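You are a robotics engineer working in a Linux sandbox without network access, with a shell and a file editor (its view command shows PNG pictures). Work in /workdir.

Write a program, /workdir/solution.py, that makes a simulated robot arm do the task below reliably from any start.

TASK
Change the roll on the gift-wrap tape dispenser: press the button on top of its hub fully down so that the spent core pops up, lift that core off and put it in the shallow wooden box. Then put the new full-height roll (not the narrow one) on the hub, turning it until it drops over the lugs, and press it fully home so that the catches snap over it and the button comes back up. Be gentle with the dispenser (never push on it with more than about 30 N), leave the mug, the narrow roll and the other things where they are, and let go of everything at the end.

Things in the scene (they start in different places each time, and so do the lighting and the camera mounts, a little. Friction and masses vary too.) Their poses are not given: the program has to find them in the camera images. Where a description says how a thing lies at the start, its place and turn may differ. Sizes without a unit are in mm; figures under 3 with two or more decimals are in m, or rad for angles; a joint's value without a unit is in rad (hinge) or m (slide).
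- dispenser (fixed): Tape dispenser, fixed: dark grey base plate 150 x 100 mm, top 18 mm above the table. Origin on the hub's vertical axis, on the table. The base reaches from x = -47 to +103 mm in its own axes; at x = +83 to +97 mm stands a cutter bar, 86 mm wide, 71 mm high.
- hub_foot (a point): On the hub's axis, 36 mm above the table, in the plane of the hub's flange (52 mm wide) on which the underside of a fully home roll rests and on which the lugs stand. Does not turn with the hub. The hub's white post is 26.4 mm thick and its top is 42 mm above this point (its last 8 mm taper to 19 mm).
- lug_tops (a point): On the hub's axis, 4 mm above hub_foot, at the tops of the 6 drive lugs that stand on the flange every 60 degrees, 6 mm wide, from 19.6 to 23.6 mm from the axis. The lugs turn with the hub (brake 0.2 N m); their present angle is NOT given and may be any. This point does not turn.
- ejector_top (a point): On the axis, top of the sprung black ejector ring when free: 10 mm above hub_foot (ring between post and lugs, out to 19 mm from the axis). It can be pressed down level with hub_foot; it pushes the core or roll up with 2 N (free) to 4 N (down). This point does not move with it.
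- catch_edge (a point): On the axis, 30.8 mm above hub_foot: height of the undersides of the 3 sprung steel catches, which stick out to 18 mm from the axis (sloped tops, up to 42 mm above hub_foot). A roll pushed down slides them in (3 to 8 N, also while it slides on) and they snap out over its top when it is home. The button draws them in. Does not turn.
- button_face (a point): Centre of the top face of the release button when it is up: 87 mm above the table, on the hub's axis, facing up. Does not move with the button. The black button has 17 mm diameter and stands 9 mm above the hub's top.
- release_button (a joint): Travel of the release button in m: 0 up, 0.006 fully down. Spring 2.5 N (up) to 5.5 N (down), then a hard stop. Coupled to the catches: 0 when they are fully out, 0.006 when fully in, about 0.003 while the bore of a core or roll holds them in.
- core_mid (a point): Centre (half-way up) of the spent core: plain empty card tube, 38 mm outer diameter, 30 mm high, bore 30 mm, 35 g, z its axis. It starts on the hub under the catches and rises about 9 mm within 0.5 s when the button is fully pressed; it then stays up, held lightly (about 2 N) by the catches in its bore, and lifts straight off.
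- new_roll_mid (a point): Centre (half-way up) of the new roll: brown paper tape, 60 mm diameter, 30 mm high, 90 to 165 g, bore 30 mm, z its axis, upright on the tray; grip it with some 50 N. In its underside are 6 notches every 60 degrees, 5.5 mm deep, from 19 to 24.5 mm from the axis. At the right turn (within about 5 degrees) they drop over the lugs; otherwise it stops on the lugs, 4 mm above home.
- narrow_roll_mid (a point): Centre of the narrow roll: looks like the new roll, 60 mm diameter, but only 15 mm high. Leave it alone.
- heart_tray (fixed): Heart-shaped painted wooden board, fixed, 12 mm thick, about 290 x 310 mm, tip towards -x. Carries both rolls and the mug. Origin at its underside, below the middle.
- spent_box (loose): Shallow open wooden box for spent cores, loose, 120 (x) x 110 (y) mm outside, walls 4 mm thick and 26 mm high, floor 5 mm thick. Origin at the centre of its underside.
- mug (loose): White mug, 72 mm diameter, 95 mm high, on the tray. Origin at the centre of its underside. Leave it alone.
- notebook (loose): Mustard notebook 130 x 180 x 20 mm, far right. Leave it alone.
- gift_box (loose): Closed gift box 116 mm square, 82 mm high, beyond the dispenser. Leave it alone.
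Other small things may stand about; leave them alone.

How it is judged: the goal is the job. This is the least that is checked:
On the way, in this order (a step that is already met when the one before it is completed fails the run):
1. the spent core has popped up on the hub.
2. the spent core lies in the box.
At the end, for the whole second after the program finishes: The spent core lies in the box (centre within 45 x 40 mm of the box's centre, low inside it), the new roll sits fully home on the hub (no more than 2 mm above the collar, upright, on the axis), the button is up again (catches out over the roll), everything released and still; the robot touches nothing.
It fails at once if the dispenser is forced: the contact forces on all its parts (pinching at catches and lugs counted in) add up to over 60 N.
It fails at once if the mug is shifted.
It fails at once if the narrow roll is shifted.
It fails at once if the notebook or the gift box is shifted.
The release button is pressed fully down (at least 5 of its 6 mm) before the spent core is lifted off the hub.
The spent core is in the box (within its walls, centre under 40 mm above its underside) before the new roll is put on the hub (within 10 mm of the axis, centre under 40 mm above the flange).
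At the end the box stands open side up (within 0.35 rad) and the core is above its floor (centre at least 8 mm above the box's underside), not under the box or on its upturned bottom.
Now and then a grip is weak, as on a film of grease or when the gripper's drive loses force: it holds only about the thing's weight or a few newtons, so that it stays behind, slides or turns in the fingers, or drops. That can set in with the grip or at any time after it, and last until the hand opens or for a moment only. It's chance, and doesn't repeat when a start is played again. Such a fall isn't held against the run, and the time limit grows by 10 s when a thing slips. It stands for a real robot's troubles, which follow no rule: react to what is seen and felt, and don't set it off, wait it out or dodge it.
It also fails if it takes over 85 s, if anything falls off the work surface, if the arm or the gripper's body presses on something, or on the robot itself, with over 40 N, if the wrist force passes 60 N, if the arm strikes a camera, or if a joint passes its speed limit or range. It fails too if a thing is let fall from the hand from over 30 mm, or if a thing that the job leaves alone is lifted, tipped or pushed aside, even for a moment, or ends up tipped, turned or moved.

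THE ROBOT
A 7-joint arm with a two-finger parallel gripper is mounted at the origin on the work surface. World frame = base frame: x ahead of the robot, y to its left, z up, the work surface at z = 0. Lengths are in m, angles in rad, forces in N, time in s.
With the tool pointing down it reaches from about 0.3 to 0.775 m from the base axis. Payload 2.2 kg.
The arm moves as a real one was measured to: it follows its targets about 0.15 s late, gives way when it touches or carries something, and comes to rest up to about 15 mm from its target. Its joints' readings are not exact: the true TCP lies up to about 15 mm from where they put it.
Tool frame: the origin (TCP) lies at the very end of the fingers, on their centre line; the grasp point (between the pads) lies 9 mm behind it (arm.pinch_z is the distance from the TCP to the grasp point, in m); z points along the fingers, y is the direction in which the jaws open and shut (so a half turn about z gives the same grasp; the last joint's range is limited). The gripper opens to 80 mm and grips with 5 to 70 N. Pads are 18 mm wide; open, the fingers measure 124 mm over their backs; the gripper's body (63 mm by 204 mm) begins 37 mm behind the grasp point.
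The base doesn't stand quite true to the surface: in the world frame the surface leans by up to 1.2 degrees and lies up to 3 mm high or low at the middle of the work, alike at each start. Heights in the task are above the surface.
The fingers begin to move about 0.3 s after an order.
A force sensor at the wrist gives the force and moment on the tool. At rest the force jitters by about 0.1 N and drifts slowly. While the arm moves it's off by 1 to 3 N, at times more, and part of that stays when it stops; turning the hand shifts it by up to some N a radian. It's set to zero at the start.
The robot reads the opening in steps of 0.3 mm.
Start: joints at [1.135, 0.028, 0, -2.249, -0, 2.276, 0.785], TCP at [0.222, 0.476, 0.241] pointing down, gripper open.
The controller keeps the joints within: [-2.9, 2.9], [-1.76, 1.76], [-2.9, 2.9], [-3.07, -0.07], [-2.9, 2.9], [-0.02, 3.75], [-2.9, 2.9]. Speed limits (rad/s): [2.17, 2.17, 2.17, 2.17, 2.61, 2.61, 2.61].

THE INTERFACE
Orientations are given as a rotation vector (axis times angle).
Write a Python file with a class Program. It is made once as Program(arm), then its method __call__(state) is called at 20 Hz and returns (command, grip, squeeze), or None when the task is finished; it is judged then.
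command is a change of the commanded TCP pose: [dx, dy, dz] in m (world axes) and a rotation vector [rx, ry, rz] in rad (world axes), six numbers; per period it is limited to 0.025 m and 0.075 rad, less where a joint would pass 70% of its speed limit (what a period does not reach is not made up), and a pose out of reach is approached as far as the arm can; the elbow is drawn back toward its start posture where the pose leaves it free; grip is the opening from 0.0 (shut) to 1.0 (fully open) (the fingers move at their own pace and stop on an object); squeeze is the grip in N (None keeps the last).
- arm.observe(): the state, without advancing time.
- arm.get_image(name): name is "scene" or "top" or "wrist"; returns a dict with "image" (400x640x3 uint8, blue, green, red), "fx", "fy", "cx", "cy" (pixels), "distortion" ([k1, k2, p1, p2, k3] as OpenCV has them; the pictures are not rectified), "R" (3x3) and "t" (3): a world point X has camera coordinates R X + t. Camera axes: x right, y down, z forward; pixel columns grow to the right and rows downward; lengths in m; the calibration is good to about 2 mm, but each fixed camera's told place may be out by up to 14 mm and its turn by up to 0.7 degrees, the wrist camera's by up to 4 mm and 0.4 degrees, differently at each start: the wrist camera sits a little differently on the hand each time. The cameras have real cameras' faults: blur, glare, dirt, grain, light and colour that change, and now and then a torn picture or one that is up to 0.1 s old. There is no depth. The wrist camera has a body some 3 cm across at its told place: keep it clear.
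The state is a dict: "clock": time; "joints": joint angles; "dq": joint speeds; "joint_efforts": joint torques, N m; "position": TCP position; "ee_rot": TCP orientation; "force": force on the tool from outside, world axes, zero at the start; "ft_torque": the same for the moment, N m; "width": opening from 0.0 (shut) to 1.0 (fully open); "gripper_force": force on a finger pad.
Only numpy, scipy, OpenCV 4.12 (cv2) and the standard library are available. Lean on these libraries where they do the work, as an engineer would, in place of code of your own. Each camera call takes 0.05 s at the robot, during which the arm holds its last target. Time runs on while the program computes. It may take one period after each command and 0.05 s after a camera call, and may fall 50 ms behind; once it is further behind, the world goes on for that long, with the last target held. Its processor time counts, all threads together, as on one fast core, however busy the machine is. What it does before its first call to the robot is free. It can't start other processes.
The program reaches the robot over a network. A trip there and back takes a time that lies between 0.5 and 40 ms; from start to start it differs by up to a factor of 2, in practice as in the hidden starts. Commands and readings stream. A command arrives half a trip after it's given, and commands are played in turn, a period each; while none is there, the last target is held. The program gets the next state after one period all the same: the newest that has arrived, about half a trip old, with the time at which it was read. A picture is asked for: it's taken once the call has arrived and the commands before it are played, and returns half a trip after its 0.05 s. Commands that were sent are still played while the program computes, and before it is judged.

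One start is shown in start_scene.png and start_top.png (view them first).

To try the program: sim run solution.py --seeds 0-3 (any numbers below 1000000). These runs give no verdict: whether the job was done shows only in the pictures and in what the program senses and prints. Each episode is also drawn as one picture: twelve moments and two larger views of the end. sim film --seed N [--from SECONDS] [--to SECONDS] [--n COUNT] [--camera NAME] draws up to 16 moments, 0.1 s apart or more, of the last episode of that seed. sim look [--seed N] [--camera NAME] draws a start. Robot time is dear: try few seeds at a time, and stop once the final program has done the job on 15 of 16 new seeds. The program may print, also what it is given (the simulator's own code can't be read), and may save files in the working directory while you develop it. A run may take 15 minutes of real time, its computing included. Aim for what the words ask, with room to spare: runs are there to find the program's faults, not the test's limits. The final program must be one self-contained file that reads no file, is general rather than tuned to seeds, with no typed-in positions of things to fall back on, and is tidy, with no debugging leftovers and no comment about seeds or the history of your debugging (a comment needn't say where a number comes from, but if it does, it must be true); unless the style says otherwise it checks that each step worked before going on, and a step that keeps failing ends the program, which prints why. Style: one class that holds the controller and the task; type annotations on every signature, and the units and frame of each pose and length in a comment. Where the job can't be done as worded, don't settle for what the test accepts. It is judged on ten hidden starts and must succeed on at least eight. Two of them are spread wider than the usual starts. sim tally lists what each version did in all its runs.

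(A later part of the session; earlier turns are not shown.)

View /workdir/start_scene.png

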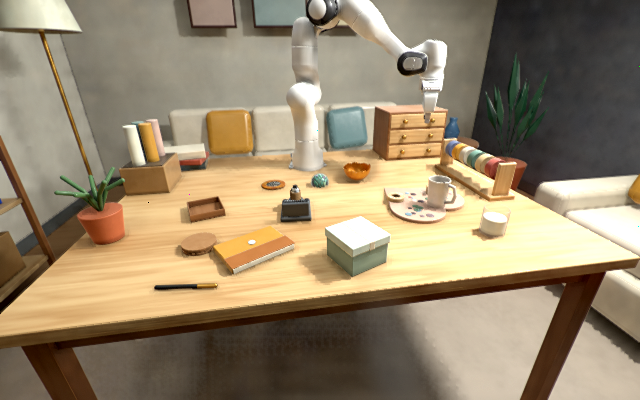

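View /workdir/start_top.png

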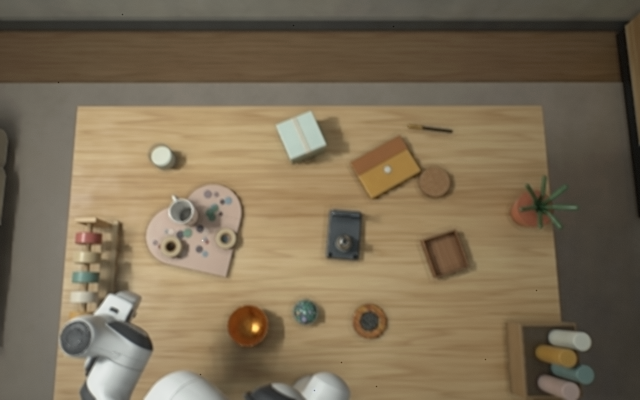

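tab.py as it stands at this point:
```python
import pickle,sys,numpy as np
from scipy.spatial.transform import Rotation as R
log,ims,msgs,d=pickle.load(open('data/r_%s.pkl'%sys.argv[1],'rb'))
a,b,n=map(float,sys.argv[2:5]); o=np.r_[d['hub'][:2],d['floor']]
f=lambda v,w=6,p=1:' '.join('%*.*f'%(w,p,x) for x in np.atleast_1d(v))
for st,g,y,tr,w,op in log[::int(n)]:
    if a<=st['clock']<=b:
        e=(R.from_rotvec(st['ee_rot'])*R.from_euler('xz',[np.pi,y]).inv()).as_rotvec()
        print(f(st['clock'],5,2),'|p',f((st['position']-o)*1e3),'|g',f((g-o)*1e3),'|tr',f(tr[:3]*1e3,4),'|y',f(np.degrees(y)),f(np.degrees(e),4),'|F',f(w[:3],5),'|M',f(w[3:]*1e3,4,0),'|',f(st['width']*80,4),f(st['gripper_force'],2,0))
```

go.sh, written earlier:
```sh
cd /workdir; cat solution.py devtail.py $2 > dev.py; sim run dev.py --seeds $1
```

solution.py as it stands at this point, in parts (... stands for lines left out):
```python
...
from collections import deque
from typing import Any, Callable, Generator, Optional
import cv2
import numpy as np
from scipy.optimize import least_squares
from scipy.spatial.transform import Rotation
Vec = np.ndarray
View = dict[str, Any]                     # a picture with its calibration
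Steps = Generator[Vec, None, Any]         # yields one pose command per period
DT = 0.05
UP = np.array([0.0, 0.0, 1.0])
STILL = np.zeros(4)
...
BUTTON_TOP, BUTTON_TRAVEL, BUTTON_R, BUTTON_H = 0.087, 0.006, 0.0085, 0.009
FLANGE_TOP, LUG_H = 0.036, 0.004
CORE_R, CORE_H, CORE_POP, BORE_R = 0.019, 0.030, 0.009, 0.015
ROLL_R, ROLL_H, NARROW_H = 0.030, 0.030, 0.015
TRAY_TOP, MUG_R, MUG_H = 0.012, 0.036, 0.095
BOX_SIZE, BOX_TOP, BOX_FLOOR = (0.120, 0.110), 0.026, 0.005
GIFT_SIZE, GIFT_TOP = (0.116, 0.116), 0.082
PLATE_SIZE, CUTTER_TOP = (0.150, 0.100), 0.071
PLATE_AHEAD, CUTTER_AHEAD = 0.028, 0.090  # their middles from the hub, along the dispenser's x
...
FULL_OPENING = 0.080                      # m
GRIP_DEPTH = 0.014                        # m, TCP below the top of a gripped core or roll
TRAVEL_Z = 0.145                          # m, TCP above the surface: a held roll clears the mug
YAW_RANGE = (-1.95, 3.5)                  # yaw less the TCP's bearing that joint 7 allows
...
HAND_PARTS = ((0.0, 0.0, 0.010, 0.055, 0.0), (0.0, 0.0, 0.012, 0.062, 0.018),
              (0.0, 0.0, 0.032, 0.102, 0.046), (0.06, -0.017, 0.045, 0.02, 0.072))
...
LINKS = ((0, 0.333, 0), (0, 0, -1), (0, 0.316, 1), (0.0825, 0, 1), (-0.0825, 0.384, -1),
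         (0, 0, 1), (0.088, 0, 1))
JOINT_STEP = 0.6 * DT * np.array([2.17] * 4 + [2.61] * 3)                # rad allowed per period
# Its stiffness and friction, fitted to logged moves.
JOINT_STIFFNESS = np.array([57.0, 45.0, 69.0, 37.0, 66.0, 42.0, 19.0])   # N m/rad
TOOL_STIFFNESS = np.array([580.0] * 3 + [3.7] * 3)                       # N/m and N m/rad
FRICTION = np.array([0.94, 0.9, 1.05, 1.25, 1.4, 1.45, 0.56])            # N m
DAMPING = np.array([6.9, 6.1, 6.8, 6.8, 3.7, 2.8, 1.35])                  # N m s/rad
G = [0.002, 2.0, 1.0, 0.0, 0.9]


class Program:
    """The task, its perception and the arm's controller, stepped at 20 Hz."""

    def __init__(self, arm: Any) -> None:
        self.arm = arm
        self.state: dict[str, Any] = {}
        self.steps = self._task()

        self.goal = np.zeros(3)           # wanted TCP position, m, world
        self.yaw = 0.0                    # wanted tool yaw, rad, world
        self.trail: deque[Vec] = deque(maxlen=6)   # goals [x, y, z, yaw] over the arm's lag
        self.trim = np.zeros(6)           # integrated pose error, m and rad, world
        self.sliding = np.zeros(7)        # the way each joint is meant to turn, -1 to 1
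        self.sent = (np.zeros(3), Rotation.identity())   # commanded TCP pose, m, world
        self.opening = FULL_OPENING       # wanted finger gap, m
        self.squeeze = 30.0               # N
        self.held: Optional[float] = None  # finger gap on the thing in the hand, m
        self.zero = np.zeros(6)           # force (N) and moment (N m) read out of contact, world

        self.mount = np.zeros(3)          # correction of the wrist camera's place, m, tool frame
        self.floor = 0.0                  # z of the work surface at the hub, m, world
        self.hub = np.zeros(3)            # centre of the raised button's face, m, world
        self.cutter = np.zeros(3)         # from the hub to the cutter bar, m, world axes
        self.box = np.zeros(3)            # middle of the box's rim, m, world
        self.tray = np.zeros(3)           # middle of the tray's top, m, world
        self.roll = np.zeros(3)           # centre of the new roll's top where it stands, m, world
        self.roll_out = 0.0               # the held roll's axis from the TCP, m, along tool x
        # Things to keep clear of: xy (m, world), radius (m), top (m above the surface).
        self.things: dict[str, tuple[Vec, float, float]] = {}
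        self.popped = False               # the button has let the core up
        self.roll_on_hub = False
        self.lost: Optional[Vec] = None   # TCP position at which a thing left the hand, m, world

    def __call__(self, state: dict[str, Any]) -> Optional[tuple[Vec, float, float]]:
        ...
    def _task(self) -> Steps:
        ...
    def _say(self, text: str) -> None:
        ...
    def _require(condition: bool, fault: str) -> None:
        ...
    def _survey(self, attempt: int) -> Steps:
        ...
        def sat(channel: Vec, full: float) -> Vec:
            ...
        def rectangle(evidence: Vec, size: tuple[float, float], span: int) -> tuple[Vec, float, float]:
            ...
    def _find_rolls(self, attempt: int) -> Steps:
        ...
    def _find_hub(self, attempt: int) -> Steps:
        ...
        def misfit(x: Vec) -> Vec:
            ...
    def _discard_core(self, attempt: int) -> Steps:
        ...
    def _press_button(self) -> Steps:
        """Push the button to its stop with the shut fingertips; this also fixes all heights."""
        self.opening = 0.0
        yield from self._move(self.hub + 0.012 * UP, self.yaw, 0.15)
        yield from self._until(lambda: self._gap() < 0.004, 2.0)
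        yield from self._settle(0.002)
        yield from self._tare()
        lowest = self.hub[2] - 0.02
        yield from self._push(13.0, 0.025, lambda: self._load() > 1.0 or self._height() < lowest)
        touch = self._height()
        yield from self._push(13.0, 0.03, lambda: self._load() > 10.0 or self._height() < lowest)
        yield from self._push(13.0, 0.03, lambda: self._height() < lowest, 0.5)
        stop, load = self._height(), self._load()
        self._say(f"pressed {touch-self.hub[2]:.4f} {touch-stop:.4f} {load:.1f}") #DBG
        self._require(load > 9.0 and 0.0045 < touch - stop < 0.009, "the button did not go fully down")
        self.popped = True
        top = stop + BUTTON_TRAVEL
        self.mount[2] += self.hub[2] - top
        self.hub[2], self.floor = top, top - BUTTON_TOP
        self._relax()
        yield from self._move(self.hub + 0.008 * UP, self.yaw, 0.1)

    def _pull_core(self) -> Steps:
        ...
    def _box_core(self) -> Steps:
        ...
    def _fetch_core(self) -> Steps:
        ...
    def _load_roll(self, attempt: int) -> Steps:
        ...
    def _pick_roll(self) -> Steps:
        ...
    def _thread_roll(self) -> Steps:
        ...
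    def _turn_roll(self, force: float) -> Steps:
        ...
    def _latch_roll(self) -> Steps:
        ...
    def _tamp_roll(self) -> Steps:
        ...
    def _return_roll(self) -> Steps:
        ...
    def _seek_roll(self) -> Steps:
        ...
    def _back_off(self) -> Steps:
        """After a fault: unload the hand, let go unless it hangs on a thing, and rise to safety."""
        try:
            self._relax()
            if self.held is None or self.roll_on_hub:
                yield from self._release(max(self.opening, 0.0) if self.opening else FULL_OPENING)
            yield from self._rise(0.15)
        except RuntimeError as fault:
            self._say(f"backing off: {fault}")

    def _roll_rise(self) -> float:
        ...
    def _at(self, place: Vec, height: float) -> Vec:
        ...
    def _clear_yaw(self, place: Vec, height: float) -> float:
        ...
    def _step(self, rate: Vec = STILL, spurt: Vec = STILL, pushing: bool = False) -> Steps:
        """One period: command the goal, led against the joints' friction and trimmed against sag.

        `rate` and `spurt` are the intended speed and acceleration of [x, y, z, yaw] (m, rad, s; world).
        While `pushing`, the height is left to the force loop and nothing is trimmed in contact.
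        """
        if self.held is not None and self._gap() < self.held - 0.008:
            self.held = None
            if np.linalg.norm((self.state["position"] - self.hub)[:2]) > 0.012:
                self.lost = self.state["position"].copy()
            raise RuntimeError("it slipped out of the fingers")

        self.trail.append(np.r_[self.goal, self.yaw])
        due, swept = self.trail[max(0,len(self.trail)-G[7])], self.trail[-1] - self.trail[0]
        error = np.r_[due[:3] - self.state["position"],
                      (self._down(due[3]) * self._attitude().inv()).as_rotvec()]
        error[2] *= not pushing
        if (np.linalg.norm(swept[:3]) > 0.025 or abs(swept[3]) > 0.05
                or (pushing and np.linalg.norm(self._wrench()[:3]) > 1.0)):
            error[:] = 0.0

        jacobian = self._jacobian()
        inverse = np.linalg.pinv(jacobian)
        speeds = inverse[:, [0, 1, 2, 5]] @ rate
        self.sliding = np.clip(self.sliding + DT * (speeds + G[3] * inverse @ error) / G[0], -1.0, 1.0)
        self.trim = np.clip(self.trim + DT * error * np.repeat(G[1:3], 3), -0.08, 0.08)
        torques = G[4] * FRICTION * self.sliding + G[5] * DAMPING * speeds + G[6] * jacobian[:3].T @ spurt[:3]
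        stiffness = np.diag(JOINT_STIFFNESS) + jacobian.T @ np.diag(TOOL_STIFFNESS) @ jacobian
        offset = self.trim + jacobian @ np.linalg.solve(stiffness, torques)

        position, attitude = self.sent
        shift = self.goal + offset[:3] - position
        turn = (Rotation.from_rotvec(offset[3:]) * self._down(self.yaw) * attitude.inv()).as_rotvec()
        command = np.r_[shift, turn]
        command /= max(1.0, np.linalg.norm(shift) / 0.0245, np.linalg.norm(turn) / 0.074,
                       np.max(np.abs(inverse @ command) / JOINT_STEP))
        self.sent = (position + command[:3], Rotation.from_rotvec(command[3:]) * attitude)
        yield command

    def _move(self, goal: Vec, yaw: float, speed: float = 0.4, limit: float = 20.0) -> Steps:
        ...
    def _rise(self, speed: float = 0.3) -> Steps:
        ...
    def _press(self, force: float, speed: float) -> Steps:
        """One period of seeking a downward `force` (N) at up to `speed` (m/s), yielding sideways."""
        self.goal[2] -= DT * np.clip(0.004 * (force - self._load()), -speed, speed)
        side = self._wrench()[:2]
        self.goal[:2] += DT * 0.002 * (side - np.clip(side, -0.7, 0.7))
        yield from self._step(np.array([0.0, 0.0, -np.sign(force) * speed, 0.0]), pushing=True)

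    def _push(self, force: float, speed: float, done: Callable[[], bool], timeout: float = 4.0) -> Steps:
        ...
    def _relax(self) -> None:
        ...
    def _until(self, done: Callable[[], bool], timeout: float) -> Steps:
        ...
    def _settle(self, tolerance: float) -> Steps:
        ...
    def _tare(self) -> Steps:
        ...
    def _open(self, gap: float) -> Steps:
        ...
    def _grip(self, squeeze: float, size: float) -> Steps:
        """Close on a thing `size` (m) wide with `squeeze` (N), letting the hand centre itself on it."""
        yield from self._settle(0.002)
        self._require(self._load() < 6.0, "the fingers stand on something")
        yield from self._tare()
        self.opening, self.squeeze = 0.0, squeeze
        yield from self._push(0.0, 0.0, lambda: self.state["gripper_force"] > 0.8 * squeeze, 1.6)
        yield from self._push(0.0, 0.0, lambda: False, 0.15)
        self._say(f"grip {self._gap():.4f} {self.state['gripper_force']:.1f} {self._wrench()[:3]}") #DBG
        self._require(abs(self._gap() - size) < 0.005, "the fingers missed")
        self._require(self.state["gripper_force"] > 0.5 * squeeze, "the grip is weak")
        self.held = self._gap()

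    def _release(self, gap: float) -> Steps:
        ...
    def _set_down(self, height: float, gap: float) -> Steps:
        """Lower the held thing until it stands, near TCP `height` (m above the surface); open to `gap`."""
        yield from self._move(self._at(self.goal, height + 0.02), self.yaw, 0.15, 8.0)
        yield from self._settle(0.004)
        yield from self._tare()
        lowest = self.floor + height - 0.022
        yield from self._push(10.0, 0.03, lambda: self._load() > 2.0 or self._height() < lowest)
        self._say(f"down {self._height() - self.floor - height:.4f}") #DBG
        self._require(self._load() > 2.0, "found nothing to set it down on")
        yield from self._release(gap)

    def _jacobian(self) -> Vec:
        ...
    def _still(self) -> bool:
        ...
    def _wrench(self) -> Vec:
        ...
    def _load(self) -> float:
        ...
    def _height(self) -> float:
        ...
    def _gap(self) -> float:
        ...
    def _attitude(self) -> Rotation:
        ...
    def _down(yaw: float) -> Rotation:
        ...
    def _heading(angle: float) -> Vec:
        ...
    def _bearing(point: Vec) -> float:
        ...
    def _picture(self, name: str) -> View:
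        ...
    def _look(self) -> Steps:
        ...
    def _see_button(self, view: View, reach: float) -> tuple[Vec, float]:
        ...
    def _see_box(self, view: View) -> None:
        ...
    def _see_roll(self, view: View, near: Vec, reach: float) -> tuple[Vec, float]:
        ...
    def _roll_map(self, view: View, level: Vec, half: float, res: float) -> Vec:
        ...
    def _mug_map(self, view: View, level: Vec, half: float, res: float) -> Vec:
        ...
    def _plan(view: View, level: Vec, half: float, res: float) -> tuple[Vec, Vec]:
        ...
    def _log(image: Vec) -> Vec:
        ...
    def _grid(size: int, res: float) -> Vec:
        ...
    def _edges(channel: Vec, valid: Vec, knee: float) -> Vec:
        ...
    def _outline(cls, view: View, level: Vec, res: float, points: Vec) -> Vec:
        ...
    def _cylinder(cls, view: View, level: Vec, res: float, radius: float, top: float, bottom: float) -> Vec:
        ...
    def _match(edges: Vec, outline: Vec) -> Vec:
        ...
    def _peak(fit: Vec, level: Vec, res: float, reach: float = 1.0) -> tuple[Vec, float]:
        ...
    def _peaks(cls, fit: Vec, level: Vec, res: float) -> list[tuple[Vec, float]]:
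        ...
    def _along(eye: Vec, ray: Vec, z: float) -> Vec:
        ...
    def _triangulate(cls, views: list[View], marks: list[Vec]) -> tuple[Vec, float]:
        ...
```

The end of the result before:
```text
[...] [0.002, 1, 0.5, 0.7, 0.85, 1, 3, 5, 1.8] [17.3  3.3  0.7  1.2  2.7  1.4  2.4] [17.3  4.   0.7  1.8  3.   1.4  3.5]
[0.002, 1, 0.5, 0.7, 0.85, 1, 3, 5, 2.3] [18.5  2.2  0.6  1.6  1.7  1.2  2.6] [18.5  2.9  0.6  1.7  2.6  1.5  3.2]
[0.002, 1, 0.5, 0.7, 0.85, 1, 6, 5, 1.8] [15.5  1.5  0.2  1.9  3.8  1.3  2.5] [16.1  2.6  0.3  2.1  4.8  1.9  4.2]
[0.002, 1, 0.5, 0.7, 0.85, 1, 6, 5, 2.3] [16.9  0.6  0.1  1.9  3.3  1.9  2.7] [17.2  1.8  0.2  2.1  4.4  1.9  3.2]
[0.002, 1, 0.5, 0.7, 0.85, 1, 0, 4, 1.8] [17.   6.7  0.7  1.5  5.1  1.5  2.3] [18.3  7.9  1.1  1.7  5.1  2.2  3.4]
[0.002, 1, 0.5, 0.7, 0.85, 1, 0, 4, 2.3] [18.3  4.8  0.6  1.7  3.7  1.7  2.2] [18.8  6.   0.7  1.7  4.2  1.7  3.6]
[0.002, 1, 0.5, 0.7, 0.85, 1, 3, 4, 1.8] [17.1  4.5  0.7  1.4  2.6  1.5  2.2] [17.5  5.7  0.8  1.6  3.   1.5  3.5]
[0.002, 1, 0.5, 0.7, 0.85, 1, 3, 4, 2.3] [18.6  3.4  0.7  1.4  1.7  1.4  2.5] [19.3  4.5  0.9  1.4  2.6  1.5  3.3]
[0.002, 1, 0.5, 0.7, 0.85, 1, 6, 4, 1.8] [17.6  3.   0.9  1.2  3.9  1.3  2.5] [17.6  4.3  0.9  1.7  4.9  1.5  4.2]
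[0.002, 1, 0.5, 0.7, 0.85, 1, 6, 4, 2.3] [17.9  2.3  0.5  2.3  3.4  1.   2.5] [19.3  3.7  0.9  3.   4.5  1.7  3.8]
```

```bash
cd /workdir; python3 - <<'E'
s=open('solution.py').read()
def rep(a,b):
    global s
    assert s.count(a)==1,(a,s.count(a)); s=s.replace(a,b)
rep("G = [0.002, 2.0, 1.0, 0.0, 0.9]\n","INERTIA = 4.5                             # kg, felt at the TCP\nTRIM_GAIN = np.array([1.0] * 3 + [0.5] * 3)   # 1/s\n")
rep("self.trail[max(0,len(self.trail)-G[7])]","self.trail[0]"); rep("maxlen=6","maxlen=5")
rep("G[3] * inverse @ error) / G[0]","0.7 * inverse @ error) / 0.002"); rep("DT * error * np.repeat(G[1:3], 3)","DT * TRIM_GAIN * error")
rep("G[4] * FRICTION * self.sliding + G[5] * DAMPING * speeds + G[6] *","0.85 * FRICTION * self.sliding + DAMPING * speeds + INERTIA *")
rep("G[8]","2.1")
rep('''        self.goal[2] -= DT * np.clip(0.004 * (force - self._load()), -speed, speed)
''','''        sink = np.clip(0.004 * (force - self._load()), -speed, speed)
        self.goal[2] -= DT * sink
''')
rep("np.array([0.0, 0.0, -np.sign(force) * speed, 0.0]), pushing=True)","np.array([0.0, 0.0, -sink * (sink * force > 0), 0.0]), pushing=True)")
a=s.index("        yield from self._push(13.0, 0.025"); b=s.index("        self.popped = True")
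s=s[:a]+'''        loaded = [lowest]                 # heights at which the fingers bear on something
        for _ in range(80):
            if self._load() > 10.0 or self._height() < lowest:
                break
            yield from self._press(13.0, 0.025)
            if self._load() > 2.0:
                loaded.append(self._height())
        yield from self._push(13.0, 0.025, lambda: self._height() < lowest, 0.5)
        stop = self._height()
        travel = max(z - stop for z in loaded if z - stop < 1.5 * BUTTON_TRAVEL)
        self._say(f"pressed {stop+.006-self.hub[2]:.4f} {travel:.4f} {self._load():.1f}") #DBG
        self._require(self._load() > 9.0 and travel > 0.7 * BUTTON_TRAVEL, "the button did not go fully down")
'''+s[b:]
rep("self.hub + 0.012 * UP, self.yaw, 0.15","self.hub + 0.013 * UP, self.yaw, 0.15")
rep("lambda: self._load() > 2.0 or self._height() < lowest)","lambda: self._load() > 4.0 or self._height() < lowest)")
rep('self._require(self._load() > 2.0, "found','self._require(self._load() > 4.0, "found')
rep("self._release(max(self.opening, 0.0) if self.opening else FULL_OPENING)","self._release(self.opening or self.entry_gap)")
rep("        self.opening, self.squeeze = 0.0, squeeze\n","        self.entry_gap, self.opening, self.squeeze = self.opening, 0.0, squeeze\n")
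rep("        self.squeeze = 30.0 ","        self.entry_gap = FULL_OPENING     # finger gap before the last grip, m\n        self.squeeze = 30.0 ")
open('solution.py','w').write(s)
E
time sh go.sh 2-5
```

```text
seed 2: ran (46.05 s, 0.12 s of it while the program computed)
  peaks (forces smoothed over 0.04 s; joint_speed as a share of its limit): {'wrist_N': 17.72, 'joint_speed': 0.54}
  printed:
      0.0 s  survey [ 0.5456 -0.095   0.087 ] -0.52 [ 0.458  -0.4053  0.015 ] [0.6142 0.2789 0.015 ] [ 0.7965 -0.0073  0.015 ] [0.7762 0.6009 0.6565 0.8128]
      4.1 s  roll [0.543  0.2977 0.0341] [0.6583 0.6631] 0.0009
      4.1 s  roll [0.5871 0.161  0.0523] [0.5384 0.6007] 0.0009
      4.1 s  mug [0.6571 0.2467 0.1173] 1.02
      6.9 s  button [ 0.5291 -0.1023  0.087 ] 0.82
      8.7 s  button [ 0.527  -0.1014  0.087 ] 0.77
     10.8 s  button [ 0.5331 -0.108   0.087 ] 0.75
     10.8 s  hub [ 0.533  -0.1018  0.093   0.0022 -0.0001] 0.12
     13.8 s  pressed 0.0006 0.0060 13.3
     17.1 s  grip 0.0366 30.0 [ 0.1552  0.018  -0.2572]
     18.8 s  room 0.0350 yaw 1.38
     20.4 s  box [ 0.4418 -0.4203  0.0326] 0.63
     23.3 s  down -0.0038
     25.0 s  room 0.0350 yaw 3.67
     29.0 s  roll [0.59   0.1638 0.0523] 0.74
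     30.8 s  roll [0.5899 0.1647 0.0523] 0.67
     30.8 s  roll [0.5897 0.164  0.053 ] 0.0003 h 0.0465
     32.6 s  grip 0.0582 40.4 [-0.489  -0.2651  0.8666]
     39.4 s  threaded 0.0042 [ 0.0016  0.0007 -0.0308]
     41.8 s  turned -0.74 drop 0.0031 drag 0
     42.5 s  seated 0.0000
     43.0 s  tug 0.0018 -9.1
     44.7 s  done: the core is in the box and the new roll is latched
    PID 11601
seed 3: ran (47.73 s, 0.06 s of it while the program computed)
  peaks (forces smoothed over 0.04 s; joint_speed as a share of its limit): {'wrist_N': 18.11, 'joint_speed': 0.54}
  printed:
      0.0 s  survey [ 0.5472 -0.0922  0.087 ] -0.10 [ 0.5657 -0.419   0.015 ] [0.5615 0.2377 0.015 ] [ 0.7831 -0.0287  0.015 ] [0.8009 0.4801 0.5121 0.7549]
      4.1 s  roll [0.5655 0.317  0.0494] [0.6465 0.6896] 0.0004
      4.1 s  roll [0.4876 0.202  0.037 ] [0.6443 0.6279] 0.0006
      4.1 s  mug [0.6123 0.2246 0.1144] 1.14
      6.7 s  button [ 0.5475 -0.0858  0.087 ] 0.82
      8.3 s  button [ 0.5442 -0.0848  0.087 ] 0.92
     10.5 s  button [ 0.5482 -0.0891  0.087 ] 0.89
     10.5 s  hub [ 0.548  -0.0853  0.0938 -0.0006  0.0003] 0.41
     13.5 s  pressed -0.0002 0.0058 13.8
     16.8 s  grip 0.0366 30.0 [ 0.3566  0.0397 -0.4364]
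     18.5 s  room 0.0350 yaw 1.41
     20.1 s  box [ 0.5651 -0.4211  0.0326] 0.69
     23.2 s  down -0.0025
     24.9 s  room 0.0350 yaw 1.96
     29.0 s  roll [0.5656 0.3175 0.0494] 0.70
     31.2 s  roll [0.5654 0.3177 0.0494] 0.64
     31.2 s  roll [0.5657 0.3174 0.0488] 0.0000 h 0.0422
     33.1 s  grip 0.0585 50.0 [ 0.0797  0.2248 -0.2304]
     40.7 s  threaded -0.0004 [ 0.0017 -0.0009 -0.0354]
     43.5 s  turned -0.90 drop 0.0031 drag 0
     44.2 s  seated -0.0047
     44.7 s  tug 0.0018 -9.5
     46.4 s  done: the core is in the box and the new roll is latched
    PID 11604
seed 4: ran (46.63 s, 0.12 s of it while the program computed)
  peaks (forces smoothed over 0.04 s; joint_speed as a share of its limit): {'wrist_N': 17.01, 'joint_speed': 0.55}
  printed:
      0.0 s  survey [ 0.4989 -0.1202  0.087 ] -0.52 [ 0.4244 -0.3457  0.015 ] [0.6418 0.1615 0.015 ] [ 0.7684 -0.1092  0.015 ] [0.7324 0.5673 0.6511 0.7723]
      5.2 s  roll [0.5874 0.202  0.0292] [0.6299 0.6292] 0.0005
      5.2 s  roll [0.6273 0.0798 0.0459] [0.6168 0.6738] 0.0005
      5.2 s  mug [0.7081 0.1604 0.1109] 0.76
      7.9 s  button [ 0.5149 -0.125   0.087 ] 0.69
      9.2 s  button [ 0.5139 -0.1247  0.087 ] 0.80
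     11.4 s  button [ 0.5148 -0.1261  0.087 ] 0.78
     11.4 s  hub [ 0.515  -0.125   0.0887  0.0001  0.0002] 0.09
     14.2 s  pressed 0.0048 0.0059 13.5
     17.5 s  grip 0.0366 30.0 [ 0.1235  0.1686 -0.3664]
     19.3 s  room 0.0350 yaw 1.32
     20.8 s  box [ 0.4368 -0.3579  0.0326] 0.69
     23.6 s  down -0.0022
     25.4 s  room 0.0350 yaw 3.53
     29.3 s  roll [0.6276 0.0804 0.0459] 0.73
     31.8 s  roll [0.6293 0.0833 0.0459] 0.67
     31.8 s  roll [0.6265 0.0803 0.0516] 0.0008 h 0.0451
     33.6 s  grip 0.0582 50.0 [ 0.1872  0.0569 -0.2625]
     40.0 s  threaded 0.0055 [-0.0006  0.0029 -0.0295]
     42.4 s  turned -0.72 drop 0.0029 drag 0
     43.0 s  seated 0.0014
     43.5 s  tug 0.0015 -9.4
     45.2 s  done: the core is in the box and the new roll is latched
    PID 11605
seed 5: ran (46.9 s, 0.12 s of it while the program computed)
  peaks (forces smoothed over 0.04 s; joint_speed as a share of its limit): {'wrist_N': 19.44, 'joint_speed': 0.56}
  printed:
      0.0 s  survey [0.4877 0.0572 0.087 ] -0.52 [ 0.5031 -0.3849  0.015 ] [0.5139 0.373  0.015 ] [0.7744 0.0293 0.015 ] [0.7324 0.5722 0.5024 0.7039]
      3.0 s  roll [0.5179 0.4687 0.048 ] [0.6856 0.6682] 0.0006
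      3.0 s  roll [0.4555 0.3278 0.0351] [0.6614 0.6704] 0.0008
      3.0 s  mug [0.5743 0.3715 0.113 ] 1.13
      5.7 s  button [0.496  0.0495 0.087 ] 0.90
      7.5 s  button [0.4931 0.0495 0.087 ] 0.68
      9.6 s  button [0.4956 0.0511 0.087 ] 0.87
      9.6 s  hub [ 0.4936  0.0514  0.0923 -0.0027 -0.0012] 0.12
     12.5 s  pressed 0.0027 0.0063 12.3
     15.8 s  grip 0.0366 30.0 [ 0.7146 -0.0244 -0.1675]
     17.5 s  room 0.0350 yaw 1.70
     20.5 s  box [ 0.5032 -0.3955  0.034 ] 0.63
     23.7 s  down -0.0038
     25.4 s  room 0.0350 yaw 1.74
     29.9 s  roll [0.5145 0.4684 0.048 ] 0.72
     32.2 s  roll [0.5132 0.4671 0.048 ] 0.60
     32.2 s  roll [0.5136 0.4684 0.0498] 0.0008 h 0.0417
     34.0 s  grip 0.0585 50.0 [-0.0153  0.007   0.1814]
     41.2 s  threaded -0.0025 [ 0.0012 -0.0011 -0.0375]
     42.8 s  turned -0.38 drop 0.0029 drag 0
     43.4 s  seated -0.0064
     43.9 s  tug 0.0016 -8.5
     45.5 s  done: the core is in the box and the new roll is latched
    PID 11610
seed 2 drawn, picture: /workdir/pics/film_12_2.png
seed 3 drawn, picture: /workdir/pics/film_12_3.png
seed 4 drawn, picture: /workdir/pics/film_12_4.png
seed 5 drawn, picture: /workdir/pics/film_12_5.png
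4 run

real	3m33.446s
user	0m0.062s
sys	0m0.037s
```

```bash
cd /workdir; cat > rz.py <<'E'
import pickle,numpy as np,cv2,re,sys
import solution as S
np.set_printoptions(precision=1,suppress=True,linewidth=200)
p=S.Program(None)
for pid in (11601,11604,11605,11610,5440,5441):
    log,ims,msgs,d=pickle.load(open('data/r_%s.pkl'%pid,'rb'))
    tg=[l[0] for l in log if l[0]['gripper_force']>45][0]; ts=[t for t,m in msgs if m.startswith('seated')][0]; zs=[l[0] for l in log if l[0]['clock']==ts][0]['position'][2]
    top=tg['position'][2]+(d['floor']+.066-zs); c=np.r_[tg['position'][:2],top]
    vs=[v for n,v,st in ims if st['clock']<tg['clock']][-2:]; print(pid,'h',(top-d['floor'])*1e3)
    for v in vs:
        res=.0005; c2,_=p._see_roll(v,c,.01); im,ok=p._plan(v,c2,.04,res); b,g,r=cv2.split(p._log(im)); o=[]
        for ch,k,R in ((-(b+g+r)/3,.02,.015),(r-g,.01,.019),(2.3*g-b-r,.015,.03)):
            e=p._edges(ch,ok,k); rs=R+np.arange(-.002,.002,.0001); o.append(1e3*rs[np.argmax([p._peak(p._match(e,p._cylinder(v,c2,res,x,0,0)),c2,res,.003)[1] for x in rs])])
        zs=np.arange(-.012,.016,.001); f=[p._see_roll(v,p._along(v['eye'],c2-v['eye'],top+z),.003)[1] for z in zs]
        print('   radii',np.array(o),'dz',zs[np.argmax(f)]*1e3,'xy',(c2-c)*1e3,max(f))
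E
python3 rz.py; python3 tab.py 11610 33 45 3
```

```text
11601 h 46.12405845513365
   radii [14.4 19.1 29.5] dz -2.9999999999999925 xy [-0.7 -0.4  0. ] 0.7519499659538269
   radii [14.2 19.  28.7] dz -1.9999999999999913 xy [-0.9  0.4  0. ] 0.6807144284248352
11604 h 46.56598867518446
   radii [13.  19.  29.8] dz -2.9999999999999925 xy [-1.1  0.4  0. ] 0.7062530517578125
   radii [14.2 19.  29.9] dz -0.9999999999999905 xy [-2.1  2.4  0. ] 0.6603726148605347
11605 h 43.06517520953141
   radii [14.5 19.3 29.8] dz -0.9999999999999905 xy [0.4 0.6 0. ] 0.7358306050300598
   radii [14.2 19.1 30.3] dz -0.9999999999999905 xy [0.4 2.6 0. ] 0.6971971392631531
11610 h 48.25335563802676
   radii [13.9 19.2 29.6] dz -1.9999999999999913 xy [0.2 0.8 0. ] 0.7511410713195801
   radii [14.1 19.  28.9] dz -4.999999999999994 xy [-1.9  3.   0. ] 0.6322367787361145
5440 h 44.53365413285855
   radii [14.3 17.2 29.2] dz 1.0408340855860843e-14 xy [-2.7  2.   0. ] 0.5315165519714355
   radii [14.2 17.3 29.1] dz 1.0408340855860843e-14 xy [-3.1  3.4  0. ] 0.4830765724182129
5441 h 43.2189262216192
   radii [14.4 19.4 30.1] dz 1.0408340855860843e-14 xy [ 0.7 -0.5  0. ] 0.7274479866027832
   radii [14.4 19.1 29.7] dz -1.9999999999999913 xy [0.4 1.5 0. ] 0.638301432132721
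33.02 |p   20.0  416.9   28.9 |g   19.9  417.0   27.7 |tr  0.5 -0.3  2.4 |y   99.4 -0.4 -0.4  0.4 |F  -0.2   0.2  -0.1 |M   25  -26  -11 | 80.1  0
33.17 |p   20.2  416.4   27.2 |g   19.9  417.0   27.7 |tr  0.5 -0.2  2.4 |y   99.4 -0.4 -0.3  0.2 |F   0.1  -0.2   0.2 |M  -11   -8  -15 | 80.1  0
33.33 |p   20.5  417.1   27.8 |g   19.9  417.0   27.7 |tr  0.4 -0.2  2.4 |y   99.4 -0.2 -0.2 -0.1 |F   0.1   0.2   0.2 |M   17   -9   12 | 80.1  0
33.48 |p   20.3  417.4   27.8 |g   19.9  417.0   27.7 |tr  0.3 -0.2  2.4 |y   99.4 -0.0 -0.0 -0.4 |F  -0.1   0.1   0.2 |M   14   -9   10 | 80.1  0
33.62 |p   20.2  417.5   27.8 |g   19.9  417.0   27.7 |tr  0.3 -0.3  2.4 |y   99.4  0.0  0.0 -0.5 |F  -0.1   0.0   0.1 |M   15  -26   -1 | 75.4  0
33.77 |p   20.2  417.5   27.8 |g   19.9  417.0   27.7 |tr  0.3 -0.4  2.4 |y   99.4  0.0  0.0 -0.5 |F  -0.3  -0.1   0.2 |M  -34   33   17 | 61.1  0
33.92 |p   20.2  417.5   27.8 |g   19.9  417.0   27.7 |tr  0.2 -0.4  2.4 |y   99.4  0.0  0.0 -0.2 |F  -0.0  -0.1  -0.1 |M   15  -21   14 | 58.5 50
34.08 |p   20.2  417.5   27.8 |g   20.2  417.5   30.6 |tr  0.2 -0.4  2.4 |y   99.4  0.0  0.0  0.1 |F  -0.0   0.2   0.1 |M    9  -16   -9 | 58.5 50
34.23 |p   20.6  417.8   28.9 |g   20.2  417.5   44.8 |tr  0.2 -0.5  2.4 |y   99.4  0.1 -0.0  0.3 |F  -0.4   0.1  -1.3 |M  -17   22   -0 | 58.5 50
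34.38 |p   22.1  419.4   39.3 |g   20.2  417.5   70.9 |tr  0.2 -0.5  2.4 |y   99.4  0.3 -0.2  0.1 |F  -0.7   0.0  -2.0 |M   -7  -24   -2 | 58.5 50
34.52 |p   23.2  420.4   63.1 |g   20.2  417.5  101.9 |tr  0.2 -0.5  2.4 |y   99.4  0.5  0.2 -0.3 |F  -0.0   0.4  -1.4 |M   -6  -36    6 | 58.5 50
34.67 |p   23.4  419.6   94.4 |g   20.2  417.5  128.0 |tr  0.2 -0.5  2.4 |y   99.4  0.4  0.5 -0.4 |F   0.3   0.2  -1.6 |M    1  -29   -6 | 58.5 50
34.83 |p   22.3  418.7  122.7 |g   20.2  417.5  142.3 |tr  0.1 -0.6  2.3 |y   99.4  0.3  0.6 -0.5 |F   0.4  -0.9  -0.1 |M   16  -32   -7 | 58.5 50
34.98 |p   21.8  418.2  139.7 |g   20.2  417.5  145.0 |tr -0.2 -0.7  2.1 |y   99.4  0.4  0.6 -0.4 |F  -0.1   0.7  -0.1 |M  -15  -26   -4 | 58.5 50
35.12 |p   22.1  418.4  144.4 |g   20.1  416.4  145.0 |tr -0.5 -0.8  2.1 |y   99.4  0.5  0.5 -0.3 |F  -0.1   0.1  -0.6 |M    9  -44    9 | 58.5 50
35.27 |p   21.4  417.6  143.6 |g   19.8  409.5  145.0 |tr -0.7 -0.9  2.3 |y   99.4  0.4  0.6 -0.1 |F  -0.2   0.3  -1.0 |M   51  -27   15 | 58.5 50
35.42 |p   20.9  412.0  141.8 |g   19.0  393.3  145.0 |tr -0.8 -0.9  2.7 |y   99.4  0.2  0.4  0.1 |F   0.3   1.2  -0.8 |M   72  -33   -3 | 58.5 50
35.58 |p   21.1  397.2  142.0 |g   17.7  366.7  145.0 |tr -0.9 -0.8  2.9 |y   99.4  0.0  0.1 -0.0 |F  -1.1   0.8  -0.5 |M  107  -16   -3 | 58.5 50
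35.73 |p   20.6  371.3  143.5 |g   15.9  330.0  145.0 |tr -0.9 -0.8  2.9 |y   99.4  0.2  0.1 -0.1 |F  -0.2   1.1   0.2 |M  104  -27    7 | 58.5 50
35.88 |p   18.6  335.1  144.7 |g   13.8  285.1  145.0 |tr -0.9 -0.8  2.9 |y   99.4  0.4  0.0 -0.1 |F  -0.0   1.2  -1.3 |M   77  -22    5 | 58.5 50
36.02 |p   15.5  290.7  145.5 |g   11.3  234.9  145.0 |tr -0.9 -0.8  2.9 |y   99.4  0.6 -0.0  0.0 |F   0.8   1.9  -1.7 |M   51   -7    9 | 58.5 50
36.17 |p   12.1  240.5  146.3 |g    8.8  183.0  145.0 |tr -0.9 -0.8  2.9 |y   99.4  0.7 -0.1  0.1 |F  -0.3   1.2  -0.6 |M   20    7    5 | 58.5 50
36.33 |p    8.7  188.1  147.0 |g    6.4  132.8  145.0 |tr -0.9 -0.8  2.9 |y   99.4  0.7 -0.2  0.2 |F  -0.2   0.8   0.1 |M  -10   -5    8 | 58.5 50
36.48 |p    5.5  137.5  147.3 |g    4.2   87.9  145.0 |tr -0.9 -0.8  2.9 |y   99.4  0.6 -0.2  0.2 |F  -0.1  -0.3  -1.0 |M  -34    3   29 | 58.5 50
36.62 |p    2.8   92.0  147.3 |g    2.4   51.2  145.0 |tr -0.9 -0.8  2.9 |y   99.4  0.5 -0.2  0.3 |F  -1.5  -0.4  -0.1 |M  -55   19   -4 | 58.5 50
36.77 |p    0.8   54.4  146.9 |g    1.1   24.6  145.0 |tr -0.9 -0.8  2.9 |y   99.4  0.4 -0.1  0.2 |F  -0.5  -0.8  -0.7 |M  -65   18    3 | 58.5 50
36.92 |p   -0.4   26.5  146.3 |g    0.3    8.4  145.0 |tr -0.8 -0.5  2.8 |y   99.4  0.3  0.1  0.0 |F  -0.0  -0.8  -0.5 |M  -68  -17    3 | 58.5 50
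37.08 |p   -0.9    9.0  145.6 |g   -0.0    1.5  145.0 |tr -0.6  0.1  2.7 |y   99.4  0.3  0.2 -0.2 |F   0.4  -0.4  -1.0 |M  -75   -6    9 | 58.5 50
37.23 |p   -0.9    1.4  145.1 |g   -0.1    0.4  145.0 |tr -0.4  0.5  2.6 |y   99.4  0.3  0.3 -0.4 |F  -0.2  -0.4  -0.4 |M  -52   -0    1 | 58.5 50
37.38 |p   -0.9   -0.3  145.0 |g   -0.1    0.4  142.5 |tr -0.3  0.6  2.6 |y   99.4  0.3  0.3 -0.5 |F  -0.2   0.1  -0.8 |M  -14    7   -3 | 58.5 50
37.52 |p   -2.2   -0.5  143.3 |g   -0.1    0.4  132.2 |tr -0.0  0.7  2.7 |y   99.4  0.3  0.4 -0.5 |F   0.1  -0.0   0.2 |M  -11   -1    7 | 58.5 50
37.67 |p   -2.7   -0.6  135.8 |g   -0.1    0.4  120.2 |tr  0.4  0.9  2.8 |y   99.4  0.2  0.3 -0.4 |F  -0.7   0.3  -0.4 |M   -9   13    1 | 58.5 50
37.83 |p   -1.9    0.5  124.1 |g   -0.1    0.4  115.1 |tr  0.7  0.9  2.8 |y   99.4 -0.0  0.1 -0.3 |F  -0.6   0.2  -1.2 |M   25   -1    6 | 58.5 50
37.98 |p   -1.9    0.9  115.6 |g   -0.1    0.4  115.0 |tr  0.9  0.8  2.8 |y   99.4 -0.1  0.1 -0.2 |F   0.3   0.5  -0.8 |M   13   -8    6 | 58.5 50
38.12 |p   -2.3    0.6  113.7 |g   -0.1    0.4  115.0 |tr  1.3  0.8  2.9 |y   99.4 -0.1  0.2 -0.2 |F  -0.2   0.1  -0.5 |M   28    2  -19 | 58.5 50
38.27 |p   -2.1    0.5  113.8 |g   -0.1    0.4  115.0 |tr  1.6  0.8  3.1 |y   99.4 -0.0  0.2 -0.3 |F  -0.1   0.1  -0.8 |M    3   -6   -9 | 58.5 50
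38.42 |p   -1.9    0.7  113.9 |g   -0.1    0.4  115.0 |tr  1.9  0.8  3.3 |y   99.4  0.0  0.2 -0.3 |F  -0.2   0.1  -0.9 |M   13   20   17 | 58.5 50
38.58 |p   -1.1    0.9  114.4 |g   -0.1    0.4  115.0 |tr  2.1  0.7  3.4 |y   99.4  0.1  0.1 -0.3 |F  -0.1  -0.2  -0.9 |M   -6   -2    9 | 58.5 50
38.73 |p   -0.4    1.0  114.9 |g   -0.1    0.4  113.5 |tr  2.1  0.6  3.5 |y   99.4  0.1  0.0 -0.3 |F  -0.1  -0.0  -0.0 |M    1  -11   -3 | 58.5 50
38.88 |p   -0.2    1.2  114.9 |g   -0.1    0.4  109.0 |tr  2.2  0.5  3.5 |y   99.4  0.2  0.0 -0.2 |F   0.2  -0.0   0.3 |M   20  -21    8 | 58.5 50
39.02 |p   -0.5    0.9  112.3 |g   -0.1    0.4  104.5 |tr  2.2  0.4  3.5 |y   99.4  0.2  0.1 -0.3 |F  -0.0   0.0   0.1 |M   19    4   22 | 58.5 50
39.17 |p   -0.6    0.7  107.0 |g   -0.1    0.4  100.0 |tr  2.3  0.4  3.5 |y   99.4  0.2  0.2 -0.3 |F  -0.1   0.0   0.2 |M    2   -2    0 | 58.5 50
39.33 |p   -0.6    0.7  101.8 |g   -0.1    0.4   95.5 |tr  2.4  0.3  3.5 |y   99.4  0.1  0.2 -0.3 |F  -0.1   0.0  -0.1 |M   25   19   14 | 58.5 50
39.48 |p   -0.6    0.6   97.4 |g   -0.1    0.4   91.0 |tr  2.5  0.3  3.5 |y   99.4  0.1  0.1 -0.2 |F  -0.2  -0.0  -0.0 |M    4    1    0 | 58.5 50
39.62 |p   -0.6    0.6   93.1 |g   -0.1    0.4   86.5 |tr  2.5  0.2  3.5 |y   99.4  0.1  0.1 -0.2 |F   0.3   0.5  -0.0 |M    6   13   -2 | 58.5 50
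39.77 |p   -0.7    0.6   88.7 |g   -0.1    0.4   82.0 |tr  2.6  0.2  3.5 |y   99.4  0.1  0.1 -0.2 |F  -0.2   0.3  -0.1 |M   15   -7   -8 | 58.5 50
39.92 |p    0.2    0.4   84.7 |g   -0.1    0.4   77.5 |tr  2.7  0.2  3.5 |y   99.4  0.1 -0.0 -0.2 |F   0.2  -0.5   1.5 |M -156  -36   19 | 58.5 50
40.08 |p    1.1   -1.1   81.5 |g   -0.1    0.2   73.0 |tr  2.7  0.2  3.5 |y   99.4  0.1  0.1 -0.3 |F  -0.7  -1.6   2.5 |M -354  174   16 | 58.5 50
40.23 |p    1.3   -1.2   78.0 |g   -0.1    0.1   68.5 |tr  2.7  0.2  3.5 |y   99.4  0.1  0.1 -0.3 |F  -1.0  -1.4   3.8 |M -374  278   33 | 58.5 50
40.38 |p    1.2   -1.3   73.3 |g   -0.1   -0.1   64.0 |tr  2.7  0.2  3.5 |y   99.4  0.1  0.1 -0.3 |F  -0.3  -1.3   1.4 |M -291    8   16 | 58.5 50
40.52 |p    1.2   -1.3   67.2 |g   -0.1   -0.3   59.5 |tr  2.7  0.2  3.5 |y   99.4  0.1  0.2 -0.3 |F   0.2  -1.1   1.2 |M -236   43   10 | 58.5 50
40.67 |p    1.2   -1.2   62.1 |g   -0.1   -0.4   55.0 |tr  2.7  0.2  3.5 |y   99.4  0.1  0.2 -0.3 |F  -0.1  -0.5   1.1 |M -188   88   24 | 58.5 50
40.83 |p    1.2   -1.2   57.9 |g   -0.1   -0.4   50.5 |tr  2.7  0.2  3.5 |y   99.4  0.1  0.2 -0.3 |F  -0.3  -0.9   1.6 |M -191   94    7 | 58.5 50
40.98 |p    1.2   -1.1   54.1 |g   -0.2   -0.5   46.0 |tr  2.7  0.2  3.5 |y   99.4  0.1  0.2 -0.3 |F  -0.7  -1.2   3.6 |M -201  297   27 | 58.5 50
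41.12 |p    1.2   -1.1   51.5 |g   -0.3   -0.6   41.5 |tr  2.7  0.2  3.5 |y   99.4  0.1  0.2 -0.3 |F  -1.1  -0.6   4.7 |M -184  300   13 | 58.5 50
41.27 |p    1.3   -1.1   49.5 |g   -1.0   -0.6   42.0 |tr  2.7  0.2  3.5 |y   99.4  0.2  0.1 -0.3 |F  -3.8  -1.0  11.7 |M -224  996   14 | 58.5 50
41.42 |p    1.2   -1.1   49.5 |g   -2.0   -0.7   44.2 |tr  2.7  0.2  3.5 |y   99.4  0.2  0.1 -0.3 |F  -3.9  -0.9  11.7 |M -247 1007   45 | 58.5 50
41.58 |p    1.2   -1.1   49.5 |g   -2.9   -0.9   46.3 |tr  2.7  0.2  3.5 |y   99.4  0.2  0.1 -0.3 |F  -3.8  -1.2  11.3 |M -252  996   26 | 58.5 50
41.73 |p    1.3   -1.1   49.6 |g   -3.9   -1.0   47.6 |tr  2.7  0.2  3.5 |y   99.4  0.2  0.1 -0.4 |F  -4.0  -1.1   9.7 |M -274 1026   42 | 58.5 50
41.88 |p    1.3   -1.1   49.7 |g   -4.9   -1.1   48.2 |tr  2.7  0.2  3.5 |y   97.1  0.3  0.1  1.9 |F  -4.1  -1.1   8.8 |M -289 1039   49 | 58.5 50
42.02 |p    1.3   -1.1   49.7 |g   -5.9   -1.1   48.5 |tr  2.7  0.2  3.5 |y   93.7  0.3  0.1  5.4 |F  -3.7  -0.5   8.2 |M -116  972   43 | 58.5 50
42.17 |p    1.3   -1.1   49.7 |g   -6.3   -1.3   47.9 |tr  2.7  0.2  3.5 |y   90.3  0.3  0.1  7.4 |F  -1.6  -1.4   6.8 |M -305  347   90 | 58.5 50
42.33 |p    1.2   -1.3   49.6 |g   -6.5   -1.3   46.0 |tr  2.7  0.2  3.5 |y   86.8  0.3  0.1  7.9 |F  -1.2  -0.5   4.2 |M -183  216   57 | 58.5 50
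42.48 |p    0.7   -1.3   49.4 |g   -6.5   -1.3   43.1 |tr  2.7  0.2  3.5 |y   83.4  0.5  0.1  8.0 |F   0.0   0.5   3.1 |M   14   27   64 | 58.5 50
42.62 |p    0.6   -1.2   48.6 |g   -6.5   -1.3   40.9 |tr  2.7  0.2  3.5 |y   80.0  0.6  0.1  7.9 |F  -0.1   0.6   4.7 |M    6   72   35 | 58.5 50
42.77 |p    0.6   -1.2   46.7 |g   -6.5   -1.3   38.1 |tr  2.7  0.2  3.5 |y   82.2  0.6  0.0  2.2 |F   0.2  -0.0   4.0 |M  -94   -0   40 | 58.5 50
42.92 |p    0.4   -1.3   45.9 |g   -7.1   -1.4   33.7 |tr  2.7  0.2  3.5 |y   82.2  0.6  0.0 -0.2 |F  -2.4  -1.6  11.7 |M -349  776  222 | 58.5 50
43.08 |p    0.4   -1.3   45.8 |g   -7.5   -1.5   30.2 |tr  2.7  0.2  3.5 |y   82.2  0.6 -0.0 -0.1 |F  -2.3  -0.5  14.7 |M -111  798  193 | 58.5 50
43.23 |p    0.3   -1.3   45.6 |g   -8.2   -1.5   30.8 |tr  2.7  0.2  3.5 |y   82.2  0.6 -0.1 -0.1 |F  -3.3  -0.4  19.4 |M  -59 1099  190 | 58.5 50
43.38 |p    0.3   -1.3   45.6 |g   -9.0   -1.5   32.3 |tr  2.7  0.2  3.5 |y   82.2  0.6 -0.1 -0.1 |F  -3.4  -0.6  19.9 |M  -97 1110  199 | 58.5 50
43.52 |p    0.3   -1.3   45.7 |g   -0.4   -1.3   49.3 |tr  2.7  0.2  3.5 |y   82.2  0.6 -0.1 -0.1 |F  -2.4  -0.7  18.3 |M -127  919  169 | 58.5 50
43.67 |p    0.5   -1.1   47.1 |g   -0.6   -1.5   53.0 |tr  2.7  0.2  3.5 |y   82.2  0.6 -0.0  0.1 |F   1.9  -1.5  -6.2 |M -398 -198    5 | 58.5 50
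43.83 |p    0.5   -1.2   47.2 |g   -0.3   -1.5   56.2 |tr  2.7  0.2  3.5 |y   82.2  0.4  0.0  0.5 |F   1.8  -0.1  -7.4 |M -128 -246  -15 | 58.5 50
43.98 |p    0.4   -1.3   47.3 |g    1.0   -1.2   44.2 |tr  2.7  0.2  3.5 |y   82.2  0.2  0.0  0.8 |F   2.9  -0.1 -10.5 |M  -87 -449 -102 | 58.5 50
44.12 |p    0.3   -1.3   47.0 |g    1.5   -1.2   41.5 |tr  2.7  0.2  3.5 |y   82.2  0.1  0.0  0.9 |F   2.1   0.2  -4.1 |M   40 -329  -21 | 58.5 50
44.27 |p    0.2   -1.3   47.0 |g    1.6   -1.2   41.2 |tr  2.8  0.2  3.5 |y   82.2  0.1  0.0  1.0 |F  -0.3  -0.0   0.7 |M    5   59   13 | 63.3  0
44.42 |p    0.3   -1.3   47.0 |g    0.3   -1.3   47.1 |tr  2.8  0.2  3.5 |y   82.2  0.0  0.0  0.8 |F  -0.1  -0.1   0.7 |M   29   21   13 | 77.0  0
44.58 |p    0.5   -1.3   47.2 |g    0.3   -1.3   53.5 |tr  2.8  0.2  3.5 |y   82.2 -0.0  0.0  0.6 |F  -0.0   0.1   0.6 |M   29   42    5 | 79.8  0
44.73 |p    3.1   -0.8   53.1 |g    0.3   -1.3   72.9 |tr  2.5  0.2  3.2 |y   82.2 -0.1 -0.5  0.6 |F   0.7  -0.0   0.3 |M   40   -2   14 | 80.1  0
44.88 |p    4.7   -0.0   69.1 |g    0.3   -1.3  100.8 |tr  2.5  0.2  3.2 |y   82.2 -0.1 -0.5  0.6 |F  -0.0   0.9   0.6 |M   41   23    6 | 80.1  0
```

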